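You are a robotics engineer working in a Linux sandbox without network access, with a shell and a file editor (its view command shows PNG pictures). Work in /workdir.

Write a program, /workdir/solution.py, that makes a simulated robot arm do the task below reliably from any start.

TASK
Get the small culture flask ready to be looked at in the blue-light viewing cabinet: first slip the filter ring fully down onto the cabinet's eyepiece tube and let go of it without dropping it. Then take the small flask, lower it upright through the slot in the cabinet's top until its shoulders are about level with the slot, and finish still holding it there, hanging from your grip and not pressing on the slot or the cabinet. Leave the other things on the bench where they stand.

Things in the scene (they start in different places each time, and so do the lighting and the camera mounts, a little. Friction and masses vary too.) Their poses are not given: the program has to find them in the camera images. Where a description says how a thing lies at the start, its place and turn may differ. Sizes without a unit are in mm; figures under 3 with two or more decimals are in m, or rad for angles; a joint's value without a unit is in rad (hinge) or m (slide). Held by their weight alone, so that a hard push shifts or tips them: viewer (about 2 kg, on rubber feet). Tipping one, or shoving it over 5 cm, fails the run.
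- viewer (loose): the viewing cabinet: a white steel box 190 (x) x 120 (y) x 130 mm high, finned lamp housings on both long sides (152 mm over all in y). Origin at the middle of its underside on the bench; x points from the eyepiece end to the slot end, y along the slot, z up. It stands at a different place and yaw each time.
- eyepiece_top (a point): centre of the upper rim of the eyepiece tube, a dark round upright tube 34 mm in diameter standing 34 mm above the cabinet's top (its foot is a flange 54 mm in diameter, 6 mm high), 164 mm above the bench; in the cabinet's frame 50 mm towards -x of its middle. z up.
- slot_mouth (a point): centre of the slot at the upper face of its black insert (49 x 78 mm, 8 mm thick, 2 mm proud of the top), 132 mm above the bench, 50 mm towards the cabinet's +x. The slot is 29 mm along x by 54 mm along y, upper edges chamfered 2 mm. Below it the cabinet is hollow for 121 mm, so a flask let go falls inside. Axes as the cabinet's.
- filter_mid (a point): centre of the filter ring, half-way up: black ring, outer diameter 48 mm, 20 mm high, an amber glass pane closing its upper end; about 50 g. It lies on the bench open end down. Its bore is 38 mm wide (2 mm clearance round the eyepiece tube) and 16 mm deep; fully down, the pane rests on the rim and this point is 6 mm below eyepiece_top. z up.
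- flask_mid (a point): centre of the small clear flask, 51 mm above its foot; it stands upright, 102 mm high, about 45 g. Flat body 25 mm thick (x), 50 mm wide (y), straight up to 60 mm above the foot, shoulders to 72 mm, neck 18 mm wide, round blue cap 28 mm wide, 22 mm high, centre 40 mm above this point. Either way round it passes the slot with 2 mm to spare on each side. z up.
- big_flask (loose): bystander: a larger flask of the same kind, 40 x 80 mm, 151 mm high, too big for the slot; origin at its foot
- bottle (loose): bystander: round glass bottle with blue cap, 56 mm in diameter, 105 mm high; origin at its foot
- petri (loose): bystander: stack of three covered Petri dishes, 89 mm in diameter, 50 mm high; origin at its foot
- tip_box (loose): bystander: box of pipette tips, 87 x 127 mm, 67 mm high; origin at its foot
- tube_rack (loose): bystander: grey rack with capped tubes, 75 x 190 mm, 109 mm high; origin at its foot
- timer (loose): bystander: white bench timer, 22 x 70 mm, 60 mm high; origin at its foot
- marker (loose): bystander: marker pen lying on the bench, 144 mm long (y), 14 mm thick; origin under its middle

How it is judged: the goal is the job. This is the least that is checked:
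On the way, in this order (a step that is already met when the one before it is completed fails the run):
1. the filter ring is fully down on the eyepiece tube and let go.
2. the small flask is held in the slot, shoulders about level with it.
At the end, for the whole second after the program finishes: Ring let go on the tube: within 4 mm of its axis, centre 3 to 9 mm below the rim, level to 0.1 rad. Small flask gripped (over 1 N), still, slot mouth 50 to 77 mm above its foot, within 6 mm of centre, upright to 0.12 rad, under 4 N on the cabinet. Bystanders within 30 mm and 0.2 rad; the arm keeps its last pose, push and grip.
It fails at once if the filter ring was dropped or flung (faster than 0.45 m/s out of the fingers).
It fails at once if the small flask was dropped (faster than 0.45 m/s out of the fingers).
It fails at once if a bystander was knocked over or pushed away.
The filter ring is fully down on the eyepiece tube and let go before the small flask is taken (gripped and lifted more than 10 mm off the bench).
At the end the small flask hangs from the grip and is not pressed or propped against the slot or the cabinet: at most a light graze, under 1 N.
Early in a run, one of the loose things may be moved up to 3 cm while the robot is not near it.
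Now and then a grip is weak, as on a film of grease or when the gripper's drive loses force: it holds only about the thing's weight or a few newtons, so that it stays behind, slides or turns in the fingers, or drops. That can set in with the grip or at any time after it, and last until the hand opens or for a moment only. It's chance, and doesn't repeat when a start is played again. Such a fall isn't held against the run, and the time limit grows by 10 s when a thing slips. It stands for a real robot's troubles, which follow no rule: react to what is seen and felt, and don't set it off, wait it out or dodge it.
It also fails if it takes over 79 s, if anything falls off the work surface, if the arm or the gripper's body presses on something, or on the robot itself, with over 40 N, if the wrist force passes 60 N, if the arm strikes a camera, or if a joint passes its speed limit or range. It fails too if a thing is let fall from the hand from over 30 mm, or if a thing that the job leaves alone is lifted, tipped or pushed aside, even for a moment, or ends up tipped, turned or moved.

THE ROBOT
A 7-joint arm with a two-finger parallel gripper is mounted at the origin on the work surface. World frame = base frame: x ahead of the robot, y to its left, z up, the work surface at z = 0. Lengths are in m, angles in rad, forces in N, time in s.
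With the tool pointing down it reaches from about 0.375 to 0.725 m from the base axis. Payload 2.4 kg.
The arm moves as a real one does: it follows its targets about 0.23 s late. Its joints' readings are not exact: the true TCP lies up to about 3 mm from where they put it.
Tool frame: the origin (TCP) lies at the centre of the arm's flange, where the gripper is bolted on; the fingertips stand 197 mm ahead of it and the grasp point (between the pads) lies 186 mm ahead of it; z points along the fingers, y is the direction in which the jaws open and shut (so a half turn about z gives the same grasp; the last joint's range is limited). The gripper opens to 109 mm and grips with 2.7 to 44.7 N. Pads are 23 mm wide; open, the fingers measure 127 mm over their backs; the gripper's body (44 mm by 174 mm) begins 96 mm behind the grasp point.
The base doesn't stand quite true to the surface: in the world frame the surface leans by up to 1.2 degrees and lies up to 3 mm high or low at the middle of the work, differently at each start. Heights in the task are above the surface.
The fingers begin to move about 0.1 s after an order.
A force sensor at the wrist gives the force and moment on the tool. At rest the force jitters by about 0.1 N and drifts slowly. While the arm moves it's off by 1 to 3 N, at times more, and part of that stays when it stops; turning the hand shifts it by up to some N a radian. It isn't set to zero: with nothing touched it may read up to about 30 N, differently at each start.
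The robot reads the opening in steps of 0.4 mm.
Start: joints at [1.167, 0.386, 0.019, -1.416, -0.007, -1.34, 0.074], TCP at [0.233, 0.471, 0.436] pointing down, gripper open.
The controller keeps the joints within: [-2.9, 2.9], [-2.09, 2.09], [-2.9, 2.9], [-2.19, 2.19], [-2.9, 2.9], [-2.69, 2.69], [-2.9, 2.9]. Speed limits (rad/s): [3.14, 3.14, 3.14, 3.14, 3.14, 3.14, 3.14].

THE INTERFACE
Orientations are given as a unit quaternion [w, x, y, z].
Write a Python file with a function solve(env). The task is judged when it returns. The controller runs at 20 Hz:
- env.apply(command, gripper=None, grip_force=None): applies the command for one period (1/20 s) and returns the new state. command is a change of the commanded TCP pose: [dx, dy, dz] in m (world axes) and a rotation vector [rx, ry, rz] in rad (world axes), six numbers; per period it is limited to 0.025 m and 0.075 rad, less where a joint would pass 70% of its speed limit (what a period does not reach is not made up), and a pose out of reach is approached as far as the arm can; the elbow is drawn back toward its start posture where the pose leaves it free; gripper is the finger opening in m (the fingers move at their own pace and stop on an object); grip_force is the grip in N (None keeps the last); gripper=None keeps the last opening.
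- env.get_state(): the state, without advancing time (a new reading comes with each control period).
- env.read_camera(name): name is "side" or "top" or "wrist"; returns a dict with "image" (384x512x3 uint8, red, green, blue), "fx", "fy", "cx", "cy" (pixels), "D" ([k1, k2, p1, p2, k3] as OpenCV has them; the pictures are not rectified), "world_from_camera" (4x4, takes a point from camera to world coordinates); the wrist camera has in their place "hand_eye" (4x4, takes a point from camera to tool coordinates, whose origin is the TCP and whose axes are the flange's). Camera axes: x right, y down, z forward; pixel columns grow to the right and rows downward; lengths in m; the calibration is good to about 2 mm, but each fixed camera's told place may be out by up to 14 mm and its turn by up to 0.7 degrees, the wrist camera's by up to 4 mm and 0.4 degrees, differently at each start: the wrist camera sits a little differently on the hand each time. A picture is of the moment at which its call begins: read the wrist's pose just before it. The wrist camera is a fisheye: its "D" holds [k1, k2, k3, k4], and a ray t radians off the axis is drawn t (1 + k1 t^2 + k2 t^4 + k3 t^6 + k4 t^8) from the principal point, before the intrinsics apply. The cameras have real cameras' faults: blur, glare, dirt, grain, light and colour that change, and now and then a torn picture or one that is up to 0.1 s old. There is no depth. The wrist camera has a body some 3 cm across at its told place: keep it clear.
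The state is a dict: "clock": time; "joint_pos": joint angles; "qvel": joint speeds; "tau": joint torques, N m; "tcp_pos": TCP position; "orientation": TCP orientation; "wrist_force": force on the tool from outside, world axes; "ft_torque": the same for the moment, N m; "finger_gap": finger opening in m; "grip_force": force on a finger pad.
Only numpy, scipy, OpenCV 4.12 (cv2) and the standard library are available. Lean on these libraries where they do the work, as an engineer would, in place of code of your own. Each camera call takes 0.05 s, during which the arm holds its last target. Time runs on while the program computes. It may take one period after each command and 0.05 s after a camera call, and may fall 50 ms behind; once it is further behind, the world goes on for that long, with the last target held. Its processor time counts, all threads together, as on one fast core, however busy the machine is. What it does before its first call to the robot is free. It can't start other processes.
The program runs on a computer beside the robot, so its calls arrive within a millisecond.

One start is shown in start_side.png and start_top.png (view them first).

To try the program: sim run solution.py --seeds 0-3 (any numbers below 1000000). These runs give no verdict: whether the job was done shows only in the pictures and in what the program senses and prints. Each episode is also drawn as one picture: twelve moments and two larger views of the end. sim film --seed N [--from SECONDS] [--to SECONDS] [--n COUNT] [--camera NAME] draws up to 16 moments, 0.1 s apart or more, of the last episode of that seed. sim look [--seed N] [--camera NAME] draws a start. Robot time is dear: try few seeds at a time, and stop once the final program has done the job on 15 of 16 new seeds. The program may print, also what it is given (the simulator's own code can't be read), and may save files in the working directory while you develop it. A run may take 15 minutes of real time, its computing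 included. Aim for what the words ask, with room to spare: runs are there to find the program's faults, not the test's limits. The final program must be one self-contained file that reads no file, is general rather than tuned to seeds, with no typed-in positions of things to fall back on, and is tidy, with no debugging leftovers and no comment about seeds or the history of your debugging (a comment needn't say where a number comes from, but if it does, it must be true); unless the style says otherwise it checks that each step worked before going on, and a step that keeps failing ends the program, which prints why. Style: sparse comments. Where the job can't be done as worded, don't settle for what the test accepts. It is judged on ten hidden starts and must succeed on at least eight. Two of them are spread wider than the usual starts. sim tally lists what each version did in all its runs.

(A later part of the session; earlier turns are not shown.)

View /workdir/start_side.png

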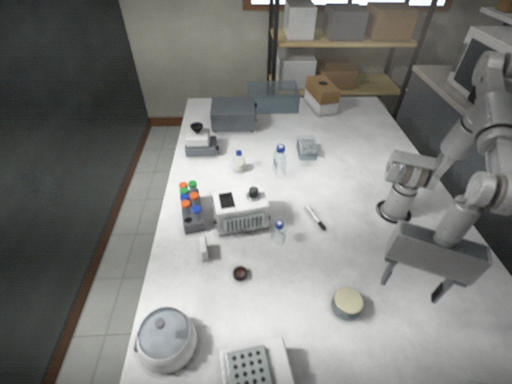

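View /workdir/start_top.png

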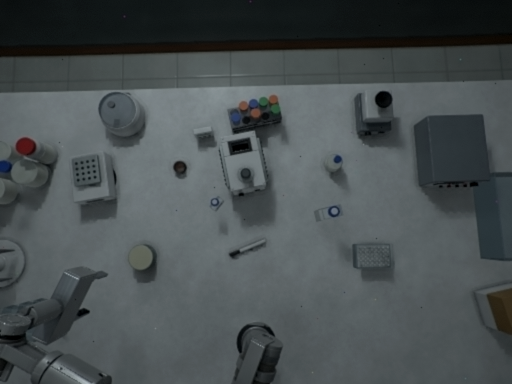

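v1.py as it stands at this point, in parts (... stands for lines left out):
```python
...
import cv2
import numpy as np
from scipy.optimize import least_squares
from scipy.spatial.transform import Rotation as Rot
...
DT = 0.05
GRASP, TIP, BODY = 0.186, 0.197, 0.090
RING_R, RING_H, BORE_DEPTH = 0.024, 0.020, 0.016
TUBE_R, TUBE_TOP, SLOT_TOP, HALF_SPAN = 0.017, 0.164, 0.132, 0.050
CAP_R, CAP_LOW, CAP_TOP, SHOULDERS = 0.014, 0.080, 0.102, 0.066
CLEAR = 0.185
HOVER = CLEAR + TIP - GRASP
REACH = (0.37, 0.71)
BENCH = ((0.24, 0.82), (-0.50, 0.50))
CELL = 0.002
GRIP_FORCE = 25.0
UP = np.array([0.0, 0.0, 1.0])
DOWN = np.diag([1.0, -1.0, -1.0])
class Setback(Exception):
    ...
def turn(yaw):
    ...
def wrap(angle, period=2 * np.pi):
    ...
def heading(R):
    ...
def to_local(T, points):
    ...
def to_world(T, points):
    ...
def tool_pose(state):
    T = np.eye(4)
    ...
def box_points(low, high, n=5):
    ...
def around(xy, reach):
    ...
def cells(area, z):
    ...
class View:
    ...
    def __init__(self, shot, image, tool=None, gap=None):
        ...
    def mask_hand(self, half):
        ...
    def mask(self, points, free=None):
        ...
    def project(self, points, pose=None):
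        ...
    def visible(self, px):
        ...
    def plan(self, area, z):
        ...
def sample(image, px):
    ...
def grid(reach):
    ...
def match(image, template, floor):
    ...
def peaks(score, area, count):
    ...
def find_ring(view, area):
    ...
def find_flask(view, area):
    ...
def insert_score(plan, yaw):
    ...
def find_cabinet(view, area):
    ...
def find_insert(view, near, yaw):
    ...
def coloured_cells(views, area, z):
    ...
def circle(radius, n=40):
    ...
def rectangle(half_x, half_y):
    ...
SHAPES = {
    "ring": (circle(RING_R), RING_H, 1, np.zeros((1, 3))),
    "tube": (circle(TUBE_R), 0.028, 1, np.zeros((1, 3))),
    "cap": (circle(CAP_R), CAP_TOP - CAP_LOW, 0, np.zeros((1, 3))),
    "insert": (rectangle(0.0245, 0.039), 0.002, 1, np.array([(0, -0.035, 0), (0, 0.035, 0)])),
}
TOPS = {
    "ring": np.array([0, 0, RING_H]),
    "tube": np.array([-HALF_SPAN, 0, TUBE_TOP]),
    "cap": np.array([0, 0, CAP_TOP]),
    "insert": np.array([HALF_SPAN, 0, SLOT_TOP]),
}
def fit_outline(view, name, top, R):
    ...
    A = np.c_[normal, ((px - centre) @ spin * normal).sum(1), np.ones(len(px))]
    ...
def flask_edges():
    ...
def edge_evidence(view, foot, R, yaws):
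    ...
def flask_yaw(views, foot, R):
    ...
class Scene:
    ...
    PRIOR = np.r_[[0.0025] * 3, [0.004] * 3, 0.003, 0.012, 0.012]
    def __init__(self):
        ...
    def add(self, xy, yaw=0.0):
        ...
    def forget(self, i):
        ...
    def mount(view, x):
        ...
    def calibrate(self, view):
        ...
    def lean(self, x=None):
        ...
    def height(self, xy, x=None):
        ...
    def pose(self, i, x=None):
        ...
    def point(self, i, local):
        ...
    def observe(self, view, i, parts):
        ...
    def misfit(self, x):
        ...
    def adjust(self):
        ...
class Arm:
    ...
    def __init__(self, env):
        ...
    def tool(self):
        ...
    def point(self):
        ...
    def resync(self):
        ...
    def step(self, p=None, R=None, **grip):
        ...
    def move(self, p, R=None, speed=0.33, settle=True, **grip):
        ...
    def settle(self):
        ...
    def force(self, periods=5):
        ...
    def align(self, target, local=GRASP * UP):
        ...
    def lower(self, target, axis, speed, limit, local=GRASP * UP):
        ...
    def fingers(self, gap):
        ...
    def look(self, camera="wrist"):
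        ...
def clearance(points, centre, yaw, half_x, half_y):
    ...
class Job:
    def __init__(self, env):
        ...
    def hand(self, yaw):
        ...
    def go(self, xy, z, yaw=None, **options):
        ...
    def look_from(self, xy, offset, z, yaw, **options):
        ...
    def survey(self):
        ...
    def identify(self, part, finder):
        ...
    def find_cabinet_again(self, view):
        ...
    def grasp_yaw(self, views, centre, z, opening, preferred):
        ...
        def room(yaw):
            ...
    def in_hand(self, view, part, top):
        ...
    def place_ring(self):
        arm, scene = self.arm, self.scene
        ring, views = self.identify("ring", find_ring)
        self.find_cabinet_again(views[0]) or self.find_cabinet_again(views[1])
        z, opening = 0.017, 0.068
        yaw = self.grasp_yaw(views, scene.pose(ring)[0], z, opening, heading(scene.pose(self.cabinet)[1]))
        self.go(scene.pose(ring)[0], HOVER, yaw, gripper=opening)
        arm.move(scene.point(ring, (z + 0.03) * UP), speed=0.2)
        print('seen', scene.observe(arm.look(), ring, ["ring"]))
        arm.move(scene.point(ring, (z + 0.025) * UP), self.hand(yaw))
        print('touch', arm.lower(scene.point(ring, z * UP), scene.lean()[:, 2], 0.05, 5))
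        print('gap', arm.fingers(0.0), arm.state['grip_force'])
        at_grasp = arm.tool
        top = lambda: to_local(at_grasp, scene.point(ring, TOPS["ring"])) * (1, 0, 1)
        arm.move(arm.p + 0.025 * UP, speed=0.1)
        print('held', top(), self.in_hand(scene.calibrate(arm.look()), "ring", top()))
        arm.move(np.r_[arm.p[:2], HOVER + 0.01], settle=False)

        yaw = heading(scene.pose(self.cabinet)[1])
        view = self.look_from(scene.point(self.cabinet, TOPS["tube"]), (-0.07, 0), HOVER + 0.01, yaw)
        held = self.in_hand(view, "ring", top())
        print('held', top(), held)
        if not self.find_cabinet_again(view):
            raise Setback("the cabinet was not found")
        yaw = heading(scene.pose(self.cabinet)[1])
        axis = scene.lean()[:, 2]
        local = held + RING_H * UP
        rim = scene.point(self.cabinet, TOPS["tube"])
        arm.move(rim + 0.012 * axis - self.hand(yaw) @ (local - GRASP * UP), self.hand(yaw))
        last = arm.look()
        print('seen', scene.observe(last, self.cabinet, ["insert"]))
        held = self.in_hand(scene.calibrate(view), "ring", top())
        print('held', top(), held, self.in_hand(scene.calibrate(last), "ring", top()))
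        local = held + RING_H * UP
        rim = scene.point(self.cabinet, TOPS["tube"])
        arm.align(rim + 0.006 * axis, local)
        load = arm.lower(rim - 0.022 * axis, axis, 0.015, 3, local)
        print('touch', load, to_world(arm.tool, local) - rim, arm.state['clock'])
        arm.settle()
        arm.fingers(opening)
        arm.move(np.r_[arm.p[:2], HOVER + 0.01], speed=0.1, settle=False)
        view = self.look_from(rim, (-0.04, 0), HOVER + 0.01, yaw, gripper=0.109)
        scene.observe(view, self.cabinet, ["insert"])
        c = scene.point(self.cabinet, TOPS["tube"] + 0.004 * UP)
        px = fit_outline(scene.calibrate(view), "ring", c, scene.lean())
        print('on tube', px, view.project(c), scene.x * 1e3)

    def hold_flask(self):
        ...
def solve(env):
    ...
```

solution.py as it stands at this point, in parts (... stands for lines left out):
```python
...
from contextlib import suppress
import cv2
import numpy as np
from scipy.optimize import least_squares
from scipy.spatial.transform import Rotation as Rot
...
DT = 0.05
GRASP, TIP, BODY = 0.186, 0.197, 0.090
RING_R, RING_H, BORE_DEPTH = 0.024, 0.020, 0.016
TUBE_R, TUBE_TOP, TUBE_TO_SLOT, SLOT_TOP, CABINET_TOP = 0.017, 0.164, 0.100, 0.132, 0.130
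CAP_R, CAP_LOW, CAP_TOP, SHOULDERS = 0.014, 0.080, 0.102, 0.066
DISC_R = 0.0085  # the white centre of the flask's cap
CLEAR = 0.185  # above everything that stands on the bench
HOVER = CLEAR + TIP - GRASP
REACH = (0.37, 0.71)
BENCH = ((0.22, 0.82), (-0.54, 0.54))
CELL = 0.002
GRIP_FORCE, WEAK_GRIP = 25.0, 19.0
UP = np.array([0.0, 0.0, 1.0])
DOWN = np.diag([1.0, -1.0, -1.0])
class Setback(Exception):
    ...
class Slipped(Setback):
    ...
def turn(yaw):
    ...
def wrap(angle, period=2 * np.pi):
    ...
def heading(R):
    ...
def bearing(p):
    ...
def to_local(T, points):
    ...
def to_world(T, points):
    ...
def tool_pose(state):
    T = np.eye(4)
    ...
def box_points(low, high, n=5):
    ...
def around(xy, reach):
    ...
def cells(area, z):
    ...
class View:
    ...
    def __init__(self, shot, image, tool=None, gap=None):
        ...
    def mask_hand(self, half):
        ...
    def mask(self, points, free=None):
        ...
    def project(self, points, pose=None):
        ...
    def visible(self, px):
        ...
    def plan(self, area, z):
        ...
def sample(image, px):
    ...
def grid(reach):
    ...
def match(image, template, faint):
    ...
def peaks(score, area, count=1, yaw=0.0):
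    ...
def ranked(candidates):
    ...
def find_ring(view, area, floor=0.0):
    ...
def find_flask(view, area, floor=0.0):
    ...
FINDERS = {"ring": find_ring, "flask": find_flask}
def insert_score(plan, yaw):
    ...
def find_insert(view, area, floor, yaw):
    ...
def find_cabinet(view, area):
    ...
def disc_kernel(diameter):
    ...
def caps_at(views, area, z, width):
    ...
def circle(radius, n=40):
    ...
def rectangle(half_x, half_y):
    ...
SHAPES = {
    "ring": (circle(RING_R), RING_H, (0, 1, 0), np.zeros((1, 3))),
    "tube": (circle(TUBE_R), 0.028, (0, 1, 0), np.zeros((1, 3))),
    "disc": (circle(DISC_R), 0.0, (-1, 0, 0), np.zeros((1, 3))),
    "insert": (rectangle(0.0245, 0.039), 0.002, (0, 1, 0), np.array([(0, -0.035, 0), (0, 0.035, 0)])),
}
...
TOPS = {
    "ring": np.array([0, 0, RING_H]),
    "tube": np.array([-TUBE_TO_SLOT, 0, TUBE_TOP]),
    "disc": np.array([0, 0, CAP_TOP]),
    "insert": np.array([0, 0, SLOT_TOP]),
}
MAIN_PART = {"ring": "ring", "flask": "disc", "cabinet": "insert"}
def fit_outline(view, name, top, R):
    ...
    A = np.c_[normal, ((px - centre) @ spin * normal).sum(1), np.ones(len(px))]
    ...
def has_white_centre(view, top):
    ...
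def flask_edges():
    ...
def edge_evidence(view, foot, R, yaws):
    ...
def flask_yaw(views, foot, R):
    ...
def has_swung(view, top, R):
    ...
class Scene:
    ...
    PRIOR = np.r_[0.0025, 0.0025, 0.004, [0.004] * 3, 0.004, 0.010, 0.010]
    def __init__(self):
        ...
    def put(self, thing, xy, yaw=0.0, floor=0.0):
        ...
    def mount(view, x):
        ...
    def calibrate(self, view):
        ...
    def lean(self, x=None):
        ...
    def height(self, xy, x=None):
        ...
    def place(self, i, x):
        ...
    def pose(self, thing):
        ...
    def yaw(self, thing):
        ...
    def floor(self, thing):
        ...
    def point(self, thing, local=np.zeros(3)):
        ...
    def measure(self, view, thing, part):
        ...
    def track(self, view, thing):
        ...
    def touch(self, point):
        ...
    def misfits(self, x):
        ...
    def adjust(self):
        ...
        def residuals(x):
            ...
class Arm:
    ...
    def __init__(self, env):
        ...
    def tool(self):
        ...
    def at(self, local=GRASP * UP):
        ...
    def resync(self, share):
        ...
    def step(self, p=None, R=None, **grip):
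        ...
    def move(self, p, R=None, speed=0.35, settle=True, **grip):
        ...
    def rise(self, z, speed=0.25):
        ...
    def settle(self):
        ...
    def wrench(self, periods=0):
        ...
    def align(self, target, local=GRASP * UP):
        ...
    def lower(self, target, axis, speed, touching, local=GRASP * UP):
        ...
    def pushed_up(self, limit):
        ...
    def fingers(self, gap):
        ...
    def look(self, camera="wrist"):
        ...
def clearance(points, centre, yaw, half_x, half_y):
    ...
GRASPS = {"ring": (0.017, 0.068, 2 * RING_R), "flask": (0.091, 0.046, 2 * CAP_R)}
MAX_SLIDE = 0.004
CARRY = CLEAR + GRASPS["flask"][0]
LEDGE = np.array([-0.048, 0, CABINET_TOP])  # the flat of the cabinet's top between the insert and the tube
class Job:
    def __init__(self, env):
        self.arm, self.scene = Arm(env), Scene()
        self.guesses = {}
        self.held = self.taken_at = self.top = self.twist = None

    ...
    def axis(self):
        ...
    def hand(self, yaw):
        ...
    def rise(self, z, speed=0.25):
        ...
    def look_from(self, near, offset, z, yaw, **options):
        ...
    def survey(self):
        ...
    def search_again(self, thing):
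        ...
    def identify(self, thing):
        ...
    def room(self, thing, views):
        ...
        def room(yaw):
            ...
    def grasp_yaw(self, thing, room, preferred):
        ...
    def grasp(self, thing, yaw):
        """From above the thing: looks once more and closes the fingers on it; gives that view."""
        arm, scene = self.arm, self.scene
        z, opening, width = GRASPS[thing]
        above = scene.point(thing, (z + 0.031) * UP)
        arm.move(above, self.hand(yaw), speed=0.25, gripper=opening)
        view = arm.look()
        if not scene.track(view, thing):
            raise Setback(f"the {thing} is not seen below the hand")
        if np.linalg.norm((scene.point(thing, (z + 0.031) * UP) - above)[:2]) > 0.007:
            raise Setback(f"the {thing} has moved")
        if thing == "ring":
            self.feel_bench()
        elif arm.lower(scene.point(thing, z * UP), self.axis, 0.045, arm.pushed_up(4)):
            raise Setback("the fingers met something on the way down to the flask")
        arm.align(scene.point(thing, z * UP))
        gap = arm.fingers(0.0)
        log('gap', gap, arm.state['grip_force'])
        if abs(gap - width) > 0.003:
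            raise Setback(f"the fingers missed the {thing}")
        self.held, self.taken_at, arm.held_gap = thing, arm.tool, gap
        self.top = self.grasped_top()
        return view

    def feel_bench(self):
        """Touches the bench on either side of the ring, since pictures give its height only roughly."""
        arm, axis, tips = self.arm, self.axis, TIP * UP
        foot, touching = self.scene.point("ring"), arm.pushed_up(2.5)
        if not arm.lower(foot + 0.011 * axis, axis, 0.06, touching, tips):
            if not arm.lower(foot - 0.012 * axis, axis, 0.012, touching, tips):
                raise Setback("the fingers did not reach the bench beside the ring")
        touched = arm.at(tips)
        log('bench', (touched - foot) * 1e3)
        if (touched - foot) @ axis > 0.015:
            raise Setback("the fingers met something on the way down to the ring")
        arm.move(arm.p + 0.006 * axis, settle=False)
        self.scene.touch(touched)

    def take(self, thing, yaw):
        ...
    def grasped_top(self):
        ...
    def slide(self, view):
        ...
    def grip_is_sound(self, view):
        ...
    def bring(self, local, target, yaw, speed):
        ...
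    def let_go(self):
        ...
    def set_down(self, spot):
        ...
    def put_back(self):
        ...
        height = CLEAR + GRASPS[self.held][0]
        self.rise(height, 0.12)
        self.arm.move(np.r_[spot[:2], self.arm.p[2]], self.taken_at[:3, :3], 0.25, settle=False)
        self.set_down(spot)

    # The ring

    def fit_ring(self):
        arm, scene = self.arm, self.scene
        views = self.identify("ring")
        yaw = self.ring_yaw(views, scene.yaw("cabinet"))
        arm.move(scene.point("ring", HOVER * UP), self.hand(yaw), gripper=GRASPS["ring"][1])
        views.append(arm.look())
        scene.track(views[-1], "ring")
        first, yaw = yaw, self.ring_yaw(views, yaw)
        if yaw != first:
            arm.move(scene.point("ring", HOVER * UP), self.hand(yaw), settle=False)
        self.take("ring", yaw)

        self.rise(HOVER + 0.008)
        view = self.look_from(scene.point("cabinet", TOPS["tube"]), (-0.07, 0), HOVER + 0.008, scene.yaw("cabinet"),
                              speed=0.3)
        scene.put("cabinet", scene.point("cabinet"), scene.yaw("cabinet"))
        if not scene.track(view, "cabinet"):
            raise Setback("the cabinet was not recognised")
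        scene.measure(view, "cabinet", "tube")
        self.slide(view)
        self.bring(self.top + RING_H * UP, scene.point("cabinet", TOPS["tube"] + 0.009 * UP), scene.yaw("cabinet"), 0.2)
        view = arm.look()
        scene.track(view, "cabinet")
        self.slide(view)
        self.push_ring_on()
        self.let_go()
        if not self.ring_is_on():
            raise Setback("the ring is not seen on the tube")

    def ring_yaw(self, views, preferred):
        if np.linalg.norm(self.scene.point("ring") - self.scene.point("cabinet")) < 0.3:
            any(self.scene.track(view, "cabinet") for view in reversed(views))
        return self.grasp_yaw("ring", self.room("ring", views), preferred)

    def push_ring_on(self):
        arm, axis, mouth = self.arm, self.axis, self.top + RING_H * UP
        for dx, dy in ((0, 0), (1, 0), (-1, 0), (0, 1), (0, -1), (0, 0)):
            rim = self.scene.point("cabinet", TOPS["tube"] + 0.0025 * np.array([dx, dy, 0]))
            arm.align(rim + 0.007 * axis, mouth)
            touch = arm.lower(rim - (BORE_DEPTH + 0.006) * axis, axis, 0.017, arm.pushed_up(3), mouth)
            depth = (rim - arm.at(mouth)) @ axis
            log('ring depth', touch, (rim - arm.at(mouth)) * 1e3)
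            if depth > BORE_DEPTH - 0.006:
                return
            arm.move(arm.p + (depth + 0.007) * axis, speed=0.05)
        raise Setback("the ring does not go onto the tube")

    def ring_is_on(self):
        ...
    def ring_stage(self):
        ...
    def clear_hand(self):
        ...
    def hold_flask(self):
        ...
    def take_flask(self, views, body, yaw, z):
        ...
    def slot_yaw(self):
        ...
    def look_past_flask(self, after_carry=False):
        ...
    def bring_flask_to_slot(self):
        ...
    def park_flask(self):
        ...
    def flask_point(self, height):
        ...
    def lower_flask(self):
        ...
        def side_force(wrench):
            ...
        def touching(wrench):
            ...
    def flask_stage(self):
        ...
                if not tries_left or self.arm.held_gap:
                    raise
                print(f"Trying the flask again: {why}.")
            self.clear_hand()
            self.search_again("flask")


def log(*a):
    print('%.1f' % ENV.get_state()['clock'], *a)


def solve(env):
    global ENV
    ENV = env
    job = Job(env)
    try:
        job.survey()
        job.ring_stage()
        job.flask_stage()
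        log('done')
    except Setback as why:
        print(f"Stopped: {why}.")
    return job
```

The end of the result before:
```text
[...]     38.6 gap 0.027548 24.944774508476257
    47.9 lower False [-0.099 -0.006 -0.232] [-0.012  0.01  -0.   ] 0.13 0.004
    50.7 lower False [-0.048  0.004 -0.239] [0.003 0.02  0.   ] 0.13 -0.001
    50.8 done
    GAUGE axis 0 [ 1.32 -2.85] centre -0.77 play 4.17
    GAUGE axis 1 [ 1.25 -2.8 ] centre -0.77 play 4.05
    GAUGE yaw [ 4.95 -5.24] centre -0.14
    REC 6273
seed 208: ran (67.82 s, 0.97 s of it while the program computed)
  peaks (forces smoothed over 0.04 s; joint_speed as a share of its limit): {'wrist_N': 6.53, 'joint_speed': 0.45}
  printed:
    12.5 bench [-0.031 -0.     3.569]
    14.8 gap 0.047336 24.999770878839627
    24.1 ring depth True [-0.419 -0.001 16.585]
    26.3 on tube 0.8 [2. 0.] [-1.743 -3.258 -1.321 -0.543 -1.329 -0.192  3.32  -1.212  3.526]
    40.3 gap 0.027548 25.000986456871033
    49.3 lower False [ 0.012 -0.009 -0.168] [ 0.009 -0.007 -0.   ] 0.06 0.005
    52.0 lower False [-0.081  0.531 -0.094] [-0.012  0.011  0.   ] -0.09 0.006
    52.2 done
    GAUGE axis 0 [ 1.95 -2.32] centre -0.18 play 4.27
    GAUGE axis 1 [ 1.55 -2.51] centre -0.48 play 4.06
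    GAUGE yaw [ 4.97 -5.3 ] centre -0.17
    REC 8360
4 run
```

```bash
cd /workdir; python3 - <<'E'
s=open('solution.py').read()
def rep(a,b):
    global s
    assert s.count(a)==1,(s.count(a),a); s=s.replace(a,b)
rep('''            raise Setback(f"the fingers missed the {thing}")''','''            arm.fingers(opening)
            raise Setback(f"the fingers missed the {thing}")''')
a=s.index("    def fit_ring"); b=s.index("        self.rise(HOVER + 0.008)")
s=s[:a]+'''    def take_ring(self):
        arm, scene = self.arm, self.scene
        views = self.identify("ring")
        near_cabinet = np.linalg.norm(scene.point("ring") - scene.point("cabinet")) < 0.3
        if near_cabinet and not sum(scene.track(view, "cabinet") for view in views):
            scene.track(self.look_from(scene.point("cabinet"), (-0.07, 0), HOVER, scene.yaw("cabinet")), "cabinet")
        first = self.grasp_yaw("ring", self.room("ring", views), scene.yaw("cabinet") + self.ring_turn)
        arm.move(scene.point("ring", HOVER * UP), self.hand(first), gripper=GRASPS["ring"][1])
        views.append(arm.look())
        scene.track(views[-1], "ring")
        if near_cabinet:
            scene.track(views[-1], "cabinet")
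        yaw = self.grasp_yaw("ring", self.room("ring", views), first)
        if abs(yaw - first) > 0.01:
            arm.move(scene.point("ring", HOVER * UP), self.hand(yaw), settle=False)
        self.take("ring", yaw)

    def fit_ring(self):
        arm, scene = self.arm, self.scene
        self.take_ring()
'''+s[b:]
a=s.index("    def ring_yaw"); b=s.index("    def push_ring_on"); s=s[:a]+s[b:]
rep('''        if (touched - foot) @ axis > 0.015:
''','''        if (touched - foot) @ axis > 0.012:
            self.ring_turn = np.pi / 2 - self.ring_turn
''')
rep("        self.guesses = {}\n","        self.guesses = {}\n        self.ring_turn = 0.0\n")
rep("< 0.0065","< 0.007")
open('work.py','w').write(s)
E
cat > strip.py <<'E'
import re
s=open('work.py').read()
s=s[:s.index("def log(*a)")]+'''def solve(env):
    job = Job(env)
    try:
        job.survey()
        job.ring_stage()
        print("The filter ring is on the eyepiece.")
        job.flask_stage()
        print("The flask hangs free in the slot.")
    except Setback as why:
        print(f"Stopped: {why}.")
'''
s=''.join(l for l in s.splitlines(True) if not re.match(r"\s*(log\(|self\.dbg|self\.fin =)",l))
open('solution.py','w').write(s)
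E
python3 strip.py; sed -i 's#/workdir/solution.py#/workdir/work.py#' dev.py; cat solution.py; awk 'length>120' solution.py
```

```text
"""Puts the filter ring on the cabinet's eyepiece, then holds the small flask in the cabinet's slot."""
from contextlib import suppress

import cv2
import numpy as np
from scipy.optimize import least_squares
from scipy.spatial.transform import Rotation as Rot

cv2.setNumThreads(1)

DT = 0.05
GRASP, TIP, BODY = 0.186, 0.197, 0.090
RING_R, RING_H, BORE_DEPTH = 0.024, 0.020, 0.016
TUBE_R, TUBE_TOP, TUBE_TO_SLOT, SLOT_TOP, CABINET_TOP = 0.017, 0.164, 0.100, 0.132, 0.130
CAP_R, CAP_LOW, CAP_TOP, SHOULDERS = 0.014, 0.080, 0.102, 0.066
DISC_R = 0.0085  # the white centre of the flask's cap
CLEAR = 0.185  # above everything that stands on the bench
HOVER = CLEAR + TIP - GRASP
REACH = (0.37, 0.71)
BENCH = ((0.22, 0.82), (-0.54, 0.54))
CELL = 0.002
GRIP_FORCE, WEAK_GRIP = 25.0, 19.0
UP = np.array([0.0, 0.0, 1.0])
DOWN = np.diag([1.0, -1.0, -1.0])


class Setback(Exception):
    """A step did not work; the stage it belongs to may be tried again."""


class Slipped(Setback):
    """The fingers are losing, or have lost, what they held."""


def turn(yaw):
    c, s = np.cos(yaw), np.sin(yaw)
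    return np.array([[c, -s, 0], [s, c, 0], [0, 0, 1]])


def wrap(angle, period=2 * np.pi):
    return (angle + period / 2) % period - period / 2


def heading(R):
    return bearing(R[:, 0])


def bearing(p):
    return np.arctan2(p[1], p[0])


def to_local(T, points):
    return (points - T[:3, 3]) @ T[:3, :3]


def to_world(T, points):
    return points @ T[:3, :3].T + T[:3, 3]


def tool_pose(state):
    T = np.eye(4)
    T[:3, :3] = Rot.from_quat(np.roll(state["orientation"], -1)).as_matrix()
    T[:3, 3] = state["tcp_pos"]
    return T


def box_points(low, high, n=5):
    return np.stack(np.meshgrid(*[np.linspace(a, b, n) for a, b in zip(low, high)]), -1).reshape(-1, 3)


def around(xy, reach):
    return [(a - reach, a + reach) for a in xy[:2]]


def cells(area, z):
    x, y = np.meshgrid(*[np.arange(a, b - CELL / 2, CELL) for a, b in area], indexing="ij")
    return np.stack([x, y, np.full_like(x, z)], -1)


# ---------------------------------------------------------------- pictures

class View:
    """A picture with its camera model; `tool` is the hand's pose if it is from the wrist camera."""

    def __init__(self, shot, image, tool=None, gap=None):
        self.rgb = image.astype(np.float32)
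        self.log = np.log(self.rgb + 10)
        self.f = np.array([shot["fx"], shot["fy"]])
        self.c = np.array([shot["cx"], shot["cy"]])
        self.D = np.asarray(shot["D"])
        self.tool = tool
        self.mount = shot["world_from_camera" if tool is None else "hand_eye"]
        self.pose = self.mount if tool is None else tool @ self.mount
        self.free = np.full(image.shape[:2], 255, np.uint8)
        if tool is not None:
            self.mask_hand(gap / 2)

    def mask_hand(self, half):
        edge = self.project(np.linspace((0.023, -0.09, 0.079), (0.023, 0.09, 0.079), 15), self.mount)
        h, w = self.free.shape
        cv2.fillPoly(self.free, [np.r_[edge, [(w, h), (0, h)]].round().astype(np.int32)], 0)
        for s in (-1, 1):
            self.mask(to_world(self.tool, box_points((-0.012, s * half, BODY), (0.012, s * (half + 0.009), TIP))))
            self.mask(to_world(self.tool, box_points((-0.02, s * half, 0.07), (0.02, s * (half + 0.04), 0.093))))

    def mask(self, points, free=None):
        hull = cv2.convexHull(self.project(points).round().astype(np.int32))
        return cv2.fillConvexPoly(self.free if free is None else free, hull, 0)

    def project(self, points, pose=None):
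        p = to_local(self.pose if pose is None else pose, points)
        r, z, k = np.hypot(p[..., 0], p[..., 1]) + 1e-9, p[..., 2], self.D
        if self.tool is None:
            r2 = (r / z) ** 2
            scale = (1 + r2 * (k[0] + r2 * (k[1] + r2 * k[4]))) / z
        else:
            t = np.arctan2(r, z)
            t2 = t * t
            scale = t * (1 + t2 * (k[0] + t2 * (k[1] + t2 * (k[2] + t2 * k[3])))) / r
        return p[..., :2] * scale[..., None] * self.f + self.c

    def visible(self, px):
        x, y = np.moveaxis(px.astype(np.float32), -1, 0)
        return cv2.remap(self.free, x, y, cv2.INTER_NEAREST).reshape(x.shape) > 0

    def plan(self, area, z):
        """The log picture redrawn on the level plane at height z, and where the hand does not hide it."""
        px = self.project(cells(area, z))
        return sample(self.log, px), self.visible(px)


def sample(image, px):
    return cv2.remap(image, px.astype(np.float32), None, cv2.INTER_LINEAR, borderMode=cv2.BORDER_REPLICATE)


# ---------------------------------------------------------------- search by templates
# Each finder gives its candidates, best first, as (score, xy, yaw); `floor` is the height the thing stands on.

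def grid(reach):
    n = round(reach / CELL)
    return np.mgrid[-n:n + 1, -n:n + 1] * CELL


def match(image, template, faint):
    """Normalised correlation, faded out where the contrast is below `faint`."""
    t = cv2.GaussianBlur(template.astype(np.float32), (0, 0), 1.0)
    t -= t.mean()
    t /= np.sqrt((t * t).sum() * t.size)
    spread = cv2.blur(image * image, t.shape) - cv2.blur(image, t.shape) ** 2
    return cv2.filter2D(image, -1, t) / np.sqrt(np.maximum(spread, 0) + faint ** 2)


def peaks(score, area, count=1, yaw=0.0):
    score, found = score.copy(), []
    for _ in range(count):
        _, best, _, (j, i) = cv2.minMaxLoc(score)
        found.append((best, np.array([area[0][0] + i * CELL, area[1][0] + j * CELL]), yaw))
        cv2.circle(score, (j, i), 15, -1, -1)
    return found


def ranked(candidates):
    return sorted(candidates, key=lambda c: -c[0])


def find_ring(view, area, floor=0.0):
    plan, free = view.plan(area, floor + RING_H)
    r = np.hypot(*grid(0.036))
    dark = match(plan[..., 1], 0.2 * (r < 0.018) - (r < RING_R), 0.1)
    amber = match(plan[..., 0] - plan[..., 2], r < 0.02, 0.03)
    return peaks((0.6 * dark + 0.4 * amber) * free, area, 3)


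def find_flask(view, area, floor=0.0):
    plan, free = view.plan(area, floor + CAP_TOP - 0.002)
    r = np.hypot(*grid(0.024))
    disc, cap = r <= 0.009, r < CAP_R
    dark = match(plan[..., 0], 1.3 * disc - cap, 0.03)
    blue = match(plan[..., 2] - plan[..., 0], cap - 0.4 * disc, 0.03)
    return peaks(0.5 * (dark + blue) * free, area, 3)


FINDERS = {"ring": find_ring, "flask": find_flask}


def insert_score(plan, yaw):
    x, y = grid(0.05)
    c, s = np.cos(yaw), np.sin(yaw)
    return match(plan[..., 1], -1.0 * ((abs(c * x + s * y) < 0.0245) & (abs(c * y - s * x) < 0.039)), 0.1)


def find_insert(view, area, floor, yaw):
    plan, free = view.plan(area, floor + SLOT_TOP)
    return ranked(peaks(insert_score(plan, a) * free, area, 1, a)[0] for a in yaw + np.radians(np.arange(-20, 21, 5)))


def find_cabinet(view, area):
    """A dark insert with a dark tube at the right distance from it."""
    plan = view.plan(area, SLOT_TOP)[0]
    tube = match(view.plan(area, TUBE_TOP)[0][..., 1], -1.0 * (np.hypot(*grid(0.03)) < TUBE_R), 0.1)
    tube = cv2.dilate(tube, np.ones((5, 5)))
    found = []
    for yaw in np.radians(np.arange(-90, 90, 10)):
        insert = insert_score(plan, yaw)
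        for a in (yaw, wrap(yaw + np.pi)):
            shift = TUBE_TO_SLOT / CELL * np.array([np.sin(a), np.cos(a)])
            found += peaks((insert + cv2.warpAffine(tube, np.c_[np.eye(2), shift], tube.shape[::-1])) / 2, area, 1, a)
    return ranked(found)


def disc_kernel(diameter):
    n = round(diameter / CELL) | 1
    return cv2.getStructuringElement(cv2.MORPH_ELLIPSE, (n, n))


def caps_at(views, area, z, width):
    """Points of coloured caps about `width` across or more, on which successive views agree at height z."""
    maps = []
    for view in views:
        plan, free = view.plan(area, z)
        tint = plan - plan.mean(2, keepdims=True)
        tint = np.linalg.norm(tint - np.median(tint[free], axis=0), axis=2)
        maps.append((cv2.morphologyEx(np.uint8((tint > 0.13) & free), cv2.MORPH_CLOSE, disc_kernel(0.03)) > 0, free))
    taken = 0
    for (a, free_a), (b, free_b) in zip(maps, maps[1:]):
        taken |= cv2.morphologyEx(np.uint8((a | ~free_a) & (b | ~free_b) & (a | b)), cv2.MORPH_OPEN, disc_kernel(width))
    moved_since = maps[-1][0] & cv2.dilate(taken, disc_kernel(0.05))
    return cells(area, z)[(taken | moved_since) > 0]


# ---------------------------------------------------------------- measurement by edges

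def circle(radius, n=40):
    a = np.arange(n) * 2 * np.pi / n
    out = np.c_[np.cos(a), np.sin(a), np.zeros(n)]
    return radius * out, out


def rectangle(half_x, half_y):
    long = [((s * half_x, u * half_y, 0), (s, 0, 0)) for s in (-1, 1) for u in np.linspace(-0.88, 0.88, 18)]
    short = [((u * half_x, s * half_y, 0), (0, s, 0)) for s in (-1, 1) for u in np.linspace(-0.8, 0.8, 12)]
    return np.array(long + short).transpose(1, 0, 2)


# Upright prisms: outline with its normals, height, the colour mix in which the prism is darker than its
# surroundings, and the tracked points of its top face.
SHAPES = {
    "ring": (circle(RING_R), RING_H, (0, 1, 0), np.zeros((1, 3))),
    "tube": (circle(TUBE_R), 0.028, (0, 1, 0), np.zeros((1, 3))),
    "disc": (circle(DISC_R), 0.0, (-1, 0, 0), np.zeros((1, 3))),
    "insert": (rectangle(0.0245, 0.039), 0.002, (0, 1, 0), np.array([(0, -0.035, 0), (0, 0.035, 0)])),
}
# Centres of those top faces in their things' frames; the cabinet's frame here lies under the slot.
TOPS = {
    "ring": np.array([0, 0, RING_H]),
    "tube": np.array([-TUBE_TO_SLOT, 0, TUBE_TOP]),
    "disc": np.array([0, 0, CAP_TOP]),
    "insert": np.array([0, 0, SLOT_TOP]),
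}
MAIN_PART = {"ring": "ring", "flask": "disc", "cabinet": "insert"}


def fit_outline(view, name, top, R):
    """Slides the shape's silhouette onto the picture's edges; gives its tracked points' pixels, or None."""
    (points, outs), height, mix, marks = SHAPES[name]
    upper = top + points @ R.T
    px, lower, centre = view.project(upper), view.project(upper - height * R[:, 2]), view.project(top)
    along = view.project(upper + 1e-3 * np.cross(R[:, 2], outs @ R.T)) - px
    normal = along[:, ::-1] * (-1, 1) / np.linalg.norm(along, axis=1)[:, None]
    normal *= np.sign(((px - centre) * normal).sum(1))[:, None]
    wall = ((lower - px) * normal).sum(1)
    if name == "ring":
        # Its glossy wall may look like the bench, so either of the wall's edges may be the one that shows.
        rim, foot = (wall < 0.6) | (wall > 2.5), wall > 2.5
        px, normal = np.r_[px[rim], lower[foot]], np.r_[normal[rim], normal[foot]]
    else:
        px = np.where(wall[:, None] > 0, lower, px)
    spin = np.array([[0, 1], [-1, 0]]) * (len(marks) > 1)

    # Unknowns: shift (2), rotation, and the swelling of the outline that blur and exposure cause.
    A = np.c_[normal, ((px - centre) @ spin * normal).sum(1), np.ones(len(px))]
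    x = np.zeros(4)
    for reach in (3.5, 2.0, 1.5):
        steps = np.arange(-reach - 0.5, reach + 0.6, 0.25)
        start = px + x[:2] + x[2] * (px - centre) @ spin + x[3] * normal
        profile = sample(view.rgb, start[:, None] + steps[:, None] * normal[:, None]) @ mix
        rise = profile[:, 4:] - profile[:, :-4]
        peak = np.maximum(rise - 0.6 * rise.max(1)[:, None], 0) + 1e-9
        offset = A @ x + peak @ steps[2:-2] / peak.sum(1)
        usable = view.visible(start) & view.visible(start + 1.5 * normal) & (rise.max(1) > 8)
        if usable.sum() < 0.35 * len(points):
            return None
        J, b = np.r_[A[usable], np.tile(0.5 * np.eye(4)[2:], (4, 1))], np.r_[offset[usable], np.zeros(8)]
        x = least_squares(lambda x: J @ x - b, x, jac=lambda x: J.copy(), loss="cauchy", f_scale=0.3).x
    good = usable & (abs(A @ x - offset) < 0.5)
    if good.sum() < max(0.35 * len(points), 0.5 * usable.sum()) or abs(x[3]) > 1.0:
        return None
    if np.linalg.svd(A[good][:, [0, 1, 3]], compute_uv=False)[-1] < 1.5:
        return None
    marks = view.project(top + marks @ R.T)
    return marks + x[:2] + x[2] * (marks - centre) @ spin


def has_white_centre(view, top):
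    """Tells a flask's cap from the all-blue caps of bottles and tubes."""
    blue = view.log[..., 2] - view.log[..., 0]
    centre, rim = (sample(blue, view.project(top + circle(r)[0])[None]).mean() for r in (0.003, 0.0115))
    return centre < rim


def flask_edges():
    u = np.linspace(-0.85, 0.85, 14)[:, None]
    lines = []
    for s in (-1, 1):
        for z in (0.001, 0.060):
            lines.append((s * 0.0125, 0, z) + u * (0, 0.025, 0))
            lines.append((0, s * 0.025, z) + u * (0.0125, 0, 0))
        for t in (-1, 1):
            lines.append((s * 0.0125, t * 0.025, 0.03) + u * (0, 0, 0.03))
    return np.array(lines)


def edge_evidence(view, foot, R, yaws):
    """For each yaw, how well the edges of the flask's clear body lie along contrast in the picture."""
    lines = flask_edges()
    px = view.project(foot + np.array([lines @ (R @ turn(a)).T for a in yaws]))
    along = px[:, :, -1] - px[:, :, 0]
    length = np.linalg.norm(along, axis=-1)
    normal = along[..., ::-1] * (-1, 1) / (length[..., None] + 1e-9)
    cap = circle(CAP_R + 0.003)[0]
    free = view.mask(foot + np.r_[cap + CAP_LOW * UP, cap + CAP_TOP * UP] @ R.T, view.free.copy())
    free = cv2.GaussianBlur(cv2.erode(free, np.ones((3, 3))) / np.float32(255), (0, 0), 0.7)
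    steps = np.arange(-1.5, 1.6, 0.5)
    taps = px[..., None, :] + steps[:, None] * normal[:, :, None, None]
    profile = sample(view.rgb.mean(2), taps.reshape(len(yaws), -1, 2)).reshape(taps.shape[:-1])
    weight = sample(free, px.reshape(len(yaws), -1, 2)).reshape(px.shape[:-1])
    rise = (np.tanh((profile[..., 2:] - profile[..., :-2]) / 12) * weight[..., None]).mean(2)
    return (np.sqrt(rise ** 2 @ np.hanning(len(steps))[1:-1]) * length).sum(1)


def flask_yaw(views, foot, R):
    best, views = 0.0, list(views)
    for span, step in ((90, 3), (6, 0.25)):
        yaws = best + np.radians(np.arange(-span, span + step, step))
        best = yaws[np.argmax(sum(edge_evidence(v, foot, R, yaws) for v in views))]
    return heading(R) + best


def has_swung(view, top, R):
    """Has the held flask clearly swung about the jaws' axis? `top` and R are in the tool's frame."""
    evidence = []
    for pitch in np.radians(np.arange(-6, 7)):
        swung = Rot.from_euler("y", pitch).as_matrix()
        foot = GRASP * UP + swung @ (top + (CAP_TOP - GRASP) * UP)
        evidence.append(edge_evidence(view, to_world(view.tool, foot), view.tool[:3, :3] @ swung @ R, [0.0])[0])
    return max(evidence) > 1.15 * max(evidence[5:8])


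class Scene:
    """Joint estimate of the wrist camera's mount, the bench plane and the things seen on it.

    x holds the mount's error (6), the bench's height and slopes (3), then x, y, height above the bench and yaw
    for each place at which a thing has been seen; `index` points to each thing's latest place.
    """

    PRIOR = np.r_[0.0025, 0.0025, 0.004, [0.004] * 3, 0.004, 0.010, 0.010]
< truncated lines 367-720 >
...m.tool, gap
        self.top = self.grasped_top()
        return view

    def feel_bench(self):
        """Touches the bench on either side of the ring, since pictures give its height only roughly."""
        arm, axis, tips = self.arm, self.axis, TIP * UP
        foot, touching = self.scene.point("ring"), arm.pushed_up(2.5)
        if not arm.lower(foot + 0.011 * axis, axis, 0.06, touching, tips):
            if not arm.lower(foot - 0.012 * axis, axis, 0.012, touching, tips):
                raise Setback("the fingers did not reach the bench beside the ring")
        touched = arm.at(tips)
        if (touched - foot) @ axis > 0.012:
            self.ring_turn = np.pi / 2 - self.ring_turn
            raise Setback("the fingers met something on the way down to the ring")
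        arm.move(arm.p + 0.006 * axis, settle=False)
        self.scene.touch(touched)

    def take(self, thing, yaw):
        """Grasps the thing and lifts it a little, until the grip is sound; gives the last view before the grasp."""
        arm = self.arm
        for _ in range(3):
            view = self.grasp(thing, yaw)
            arm.least_grip = WEAK_GRIP
            with suppress(Slipped):
                arm.move(arm.p + 0.018 * self.axis, speed=0.08)
                if self.grip_is_sound(arm.look()):
                    arm.least_grip = 0.0
                    return view
            arm.least_grip = 0.0
            print(f"The grip on the {thing} is weak; gripping it again.")
            with suppress(Slipped):
                if arm.held_gap:
                    arm.move(to_world(self.taken_at, (GRASP - 0.001) * UP), speed=0.04)
            self.let_go()
        raise Setback(f"the grip on the {thing} stays weak")

    def grasped_top(self):
        """Where the top of the held part was in the tool's frame once the jaws had centred it."""
        return to_local(self.taken_at, self.scene.point(self.held, TOPS[MAIN_PART[self.held]])) * (1, 0, 1)

    def slide(self, view):
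        """Measures the held thing across the jaws and along the fingers; gives how far it has slid out."""
        self.scene.calibrate(view)
        first = self.grasped_top()
        for shift in (0, 0.009, -0.009, 0.018):
            guess = to_world(view.tool, self.top + shift * UP)
            px = fit_outline(view, MAIN_PART[self.held], guess, view.tool[:3, :3] @ DOWN)
            if px is not None:
                fit = least_squares(lambda yz: view.project(to_world(view.tool, np.r_[first[0], yz])) - px[0], first[1:])
                self.top = np.r_[first[0], fit.x]
                break
        return self.top[2] - first[2]

    def grip_is_sound(self, view):
        return abs(self.slide(view)) < MAX_SLIDE and self.arm.state["grip_force"] > WEAK_GRIP

    def bring(self, local, target, yaw, speed):
        self.arm.move(target - self.hand(yaw) @ (local - GRASP * UP), self.hand(yaw), speed)

    def let_go(self):
        self.arm.fingers(GRASPS[self.held][1])
        self.held = None

    def set_down(self, spot):
        """Stands the held thing on what is below it; `spot` is the grasp point if it has not slid."""
        slid = max(self.top[2] - self.grasped_top()[2], 0)
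        self.arm.move(spot + (slid + 0.007) * self.axis, speed=0.12)
        self.arm.lower(spot + (slid - 0.004) * self.axis, self.axis, 0.015, self.arm.pushed_up(1.5))
        self.let_go()

    def put_back(self):
        spot = to_world(self.taken_at, GRASP * UP)
        height = CLEAR + GRASPS[self.held][0]
        self.rise(height, 0.12)
        self.arm.move(np.r_[spot[:2], self.arm.p[2]], self.taken_at[:3, :3], 0.25, settle=False)
        self.set_down(spot)

    # The ring

    def take_ring(self):
        arm, scene = self.arm, self.scene
        views = self.identify("ring")
        near_cabinet = np.linalg.norm(scene.point("ring") - scene.point("cabinet")) < 0.3
        if near_cabinet and not sum(scene.track(view, "cabinet") for view in views):
            scene.track(self.look_from(scene.point("cabinet"), (-0.07, 0), HOVER, scene.yaw("cabinet")), "cabinet")
        first = self.grasp_yaw("ring", self.room("ring", views), scene.yaw("cabinet") + self.ring_turn)
        arm.move(scene.point("ring", HOVER * UP), self.hand(first), gripper=GRASPS["ring"][1])
        views.append(arm.look())
        scene.track(views[-1], "ring")
        if near_cabinet:
            scene.track(views[-1], "cabinet")
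        yaw = self.grasp_yaw("ring", self.room("ring", views), first)
        if abs(yaw - first) > 0.01:
            arm.move(scene.point("ring", HOVER * UP), self.hand(yaw), settle=False)
        self.take("ring", yaw)

    def fit_ring(self):
        arm, scene = self.arm, self.scene
        self.take_ring()
        self.rise(HOVER + 0.008)
        view = self.look_from(scene.point("cabinet", TOPS["tube"]), (-0.07, 0), HOVER + 0.008, scene.yaw("cabinet"),
                              speed=0.3)
        scene.put("cabinet", scene.point("cabinet"), scene.yaw("cabinet"))
        if not scene.track(view, "cabinet"):
            raise Setback("the cabinet was not recognised")
        scene.measure(view, "cabinet", "tube")
        self.slide(view)
        self.bring(self.top + RING_H * UP, scene.point("cabinet", TOPS["tube"] + 0.009 * UP), scene.yaw("cabinet"), 0.2)
        view = arm.look()
        scene.track(view, "cabinet")
        self.slide(view)
        self.push_ring_on()
        self.let_go()
        if not self.ring_is_on():
            raise Setback("the ring is not seen on the tube")

    def push_ring_on(self):
        arm, axis, mouth = self.arm, self.axis, self.top + RING_H * UP
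        for dx, dy in ((0, 0), (1, 0), (-1, 0), (0, 1), (0, -1), (0, 0)):
            rim = self.scene.point("cabinet", TOPS["tube"] + 0.0025 * np.array([dx, dy, 0]))
            arm.align(rim + 0.007 * axis, mouth)
            touch = arm.lower(rim - (BORE_DEPTH + 0.006) * axis, axis, 0.017, arm.pushed_up(3), mouth)
            depth = (rim - arm.at(mouth)) @ axis
            if depth > BORE_DEPTH - 0.006:
                return
            arm.move(arm.p + (depth + 0.007) * axis, speed=0.05)
        raise Setback("the ring does not go onto the tube")

    def ring_is_on(self):
        scene = self.scene
        self.rise(HOVER, 0.12)
        view = self.look_from(scene.point("cabinet"), (-0.045, 0), HOVER, scene.yaw("cabinet"), gripper=0.109)
        scene.track(view, "cabinet")
        seat = scene.point("cabinet", TOPS["tube"] - BORE_DEPTH * UP)
        score, xy, _ = find_ring(scene.calibrate(view), around(seat, 0.06), seat[2])[0]
        return score > 0.5 and np.linalg.norm(xy - seat[:2]) < 0.007

    def ring_stage(self):
        for tries_left in (2, 1, 0):
            try:
                return self.fit_ring()
            except Setback as why:
                if not tries_left:
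                    raise
                print(f"Trying the ring again: {why}.")
            from_tube = self.arm.p - self.scene.point("cabinet", TOPS["tube"])
            self.clear_hand()
            if np.linalg.norm(from_tube[:2]) < 0.07 and self.ring_is_on():
                return None
            self.search_again("ring")

    def clear_hand(self):
        if self.arm.held_gap:
            with suppress(Slipped):
                self.put_back()
        if self.held:
            self.let_go()
        self.rise(HOVER)

    # The flask

    def hold_flask(self):
        scene = self.scene
        views = self.identify("flask")
        radial = bearing(scene.point("flask"))
        body = radial + wrap(flask_yaw(map(scene.calibrate, views), *scene.pose("flask")) - radial, np.pi)
        room = self.room("flask", views)
        free_all_round = min(room(a) for a in np.linspace(0, np.pi, 12)) > 0.005
        self.take_flask(views, body, self.grasp_yaw("flask", room, body), 0.125 if free_all_round else HOVER)

        for _ in range(3):
            if not self.bring_flask_to_slot():
                print("The flask is not held soundly; gripping it again.")
                self.take("flask", self.park_flask())
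            elif self.lower_flask():
                return
            else:
                print("The flask does not hang freely in the slot; taking it again.")
                yaw = self.park_flask()
                self.take_flask([], scene.yaw("cabinet"), yaw, 0.125)
        raise Setback("the flask could not be hung in the slot")

    def take_flask(self, views, body, yaw, z):
        """Views the flask from several sides at height z to learn its turn, then takes it."""
        arm, scene = self.arm, self.scene
        side = np.sign(wrap(heading(arm.R) - body)) or 1
        if arm.p[2] > scene.point("flask", z * UP)[2] + 0.01:
            arm.move(scene.point("flask", HOVER * UP), self.hand(body + 0.9 * side), settle=False, gripper=GRASPS["flask"][1])
        else:
            arm.move(scene.point("flask", z * UP), settle=False, gripper=GRASPS["flask"][1])
        for a in (0.9, 0.45, -0.45, -0.9):
            arm.move(scene.point("flask", z * UP), self.hand(body + side * a), speed=0.25)
            views.append(arm.look())
            scene.track(views[-1], "flask")
        if z == HOVER:
            arm.move(scene.point("flask", z * UP), self.hand(yaw), settle=False)
        views.append(self.take("flask", yaw))
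        body = flask_yaw(map(scene.calibrate, views), *scene.pose("flask"))
        self.twist = wrap(heading(self.taken_at) - body, np.pi)

    def slot_yaw(self):
        return self.scene.yaw("cabinet") + self.twist

    def look_past_flask(self, after_carry=False):
        """Measures the slot with the flask in hand; tells whether the flask still sits well in the fingers."""
        view, upright = self.arm.look(), DOWN @ turn(-self.twist)
        sound = self.grip_is_sound(view) and not (after_carry and has_swung(view, self.top, upright))
        outline = box_points((-0.015, -0.027, -CAP_TOP), (0.015, 0.027, 0), 2)
        view.mask(to_world(view.tool, self.top + outline @ upright.T))
        if after_carry:
            self.scene.track(view, "cabinet")
        else:
            self.scene.measure(view, "cabinet", "insert")
        return sound

    def bring_flask_to_slot(self):
        arm, scene = self.arm, self.scene
        if not scene.floor("flask"):
            self.rise(CARRY)
            arm.move(scene.point("cabinet", LEDGE * (1, 1, 0) + CARRY * UP), self.hand(self.slot_yaw()), 0.3)
            if not self.look_past_flask(after_carry=True):
                return False
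            arm.move(scene.point("cabinet", (CARRY - 0.015) * UP), speed=0.2, settle=False)
        self.bring(self.flask_point(0), scene.point("cabinet", (SLOT_TOP + 0.009) * UP), self.slot_yaw(), 0.15)
        return self.look_past_flask()

    def park_flask(self):
        """Stands the flask on the cabinet's top, next to the slot; gives the hand's turn."""
        arm, scene = self.arm, self.scene
        spot = scene.point("cabinet", LEDGE + GRASPS["flask"][0] * UP)
        over = spot + (0.015 + max(self.top[2] - self.grasped_top()[2], 0)) * self.axis
        if np.linalg.norm((arm.p - spot)[:2]) > 0.01:
            arm.move(arm.p + self.axis * ((over - arm.p) @ self.axis), speed=0.08, settle=False)
            arm.move(over, self.hand(self.slot_yaw()), 0.1, settle=False)
        self.set_down(spot)
        scene.put("flask", arm.at(self.top + CAP_TOP * UP), floor=CABINET_TOP)
        return heading(arm.R)

    def flask_point(self, height):
        """The point of the held flask's axis at a height above its foot, in the tool's frame."""
        # The jaws centre the cap, but the foot stays where it stood.
        foot = np.r_[to_local(self.taken_at, self.scene.point("flask"))[:2], self.top[2] + CAP_TOP]
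        return foot + (self.top - foot) * height / CAP_TOP

    def lower_flask(self):
        """Lowers the flask to its shoulders, backing away from any wall it touches; tells whether it hangs free."""
        arm, axis, yaw = self.arm, self.axis, self.slot_yaw()
        mouth = centre = self.scene.point("cabinet", TOPS["insert"])
        zero = arm.wrench(5)
        arm.align(mouth + 0.007 * axis, self.flask_point(0))
        offsets = [self.hand(yaw) @ (0.002 * x, 0.002 * y, 0) for x, y in ((0, 1), (0, -1), (1, 0), (-1, 0))]

        def side_force(wrench):
            # The moment shows a side force far more finely than the force reading does.
            return np.cross(axis, (wrench - zero)[3:]) / ((arm.tool[:3, 3] - mouth) @ axis)

        def touching(wrench):
            return np.linalg.norm(side_force(wrench)) > 0.6 or wrench[2] - zero[2] > 3

        entered = False
        for _ in range(12):
            depth, speed, pause = (SHOULDERS, 0.04, 12) if entered else (0.008, 0.017, 1)
            touched = arm.lower(mouth, axis, speed, touching, self.flask_point(depth))
            if not touched:
                arm.wrench(pause)
            wrench = arm.wrench(0 if touched else 3)
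            side, load = side_force(wrench), wrench - zero
            push = np.linalg.norm(side)
            if touched and push < 0.25 * load[2]:
                # Standing on the rim: the moment then points to the edge of the foot that bears.
                if entered or not offsets:
                    return False
                mouth = centre + offsets.pop(int(np.argmin(offsets @ side)))
                arm.move(arm.p + 0.004 * axis, settle=False)
                arm.align(mouth + 0.004 * axis, self.flask_point(0))
            elif touched or push > 0.2:
                mouth = mouth + 0.001 * side / push
                yaw += 0.015 * np.clip(load[5] / (0.025 * push), -1, 1)
                arm.move(arm.p + 0.001 * (side / push + axis * touched), self.hand(yaw))
            else:
                before = self.top[2]
                if not -MAX_SLIDE < self.slide(arm.look()) < 2 * MAX_SLIDE:
                    return False
                if abs(self.top[2] - before) < 0.0015:
                    if entered:
                        return True
                    entered = True
        return False

    def flask_stage(self):
        for tries_left in (2, 1, 0):
            try:
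                return self.hold_flask()
            except Setback as why:
                if not tries_left or self.arm.held_gap:
                    raise
                print(f"Trying the flask again: {why}.")
            self.clear_hand()
            self.search_again("flask")


def solve(env):
    job = Job(env)
    try:
        job.survey()
        job.ring_stage()
        print("The filter ring is on the eyepiece.")
        job.flask_stage()
        print("The flask hangs free in the slot.")
    except Setback as why:
        print(f"Stopped: {why}.")
                fit = least_squares(lambda yz: view.project(to_world(view.tool, np.r_[first[0], yz])) - px[0], first[1:])
            arm.move(scene.point("flask", HOVER * UP), self.hand(body + 0.9 * side), settle=False, gripper=GRASPS["flask"][1])
```

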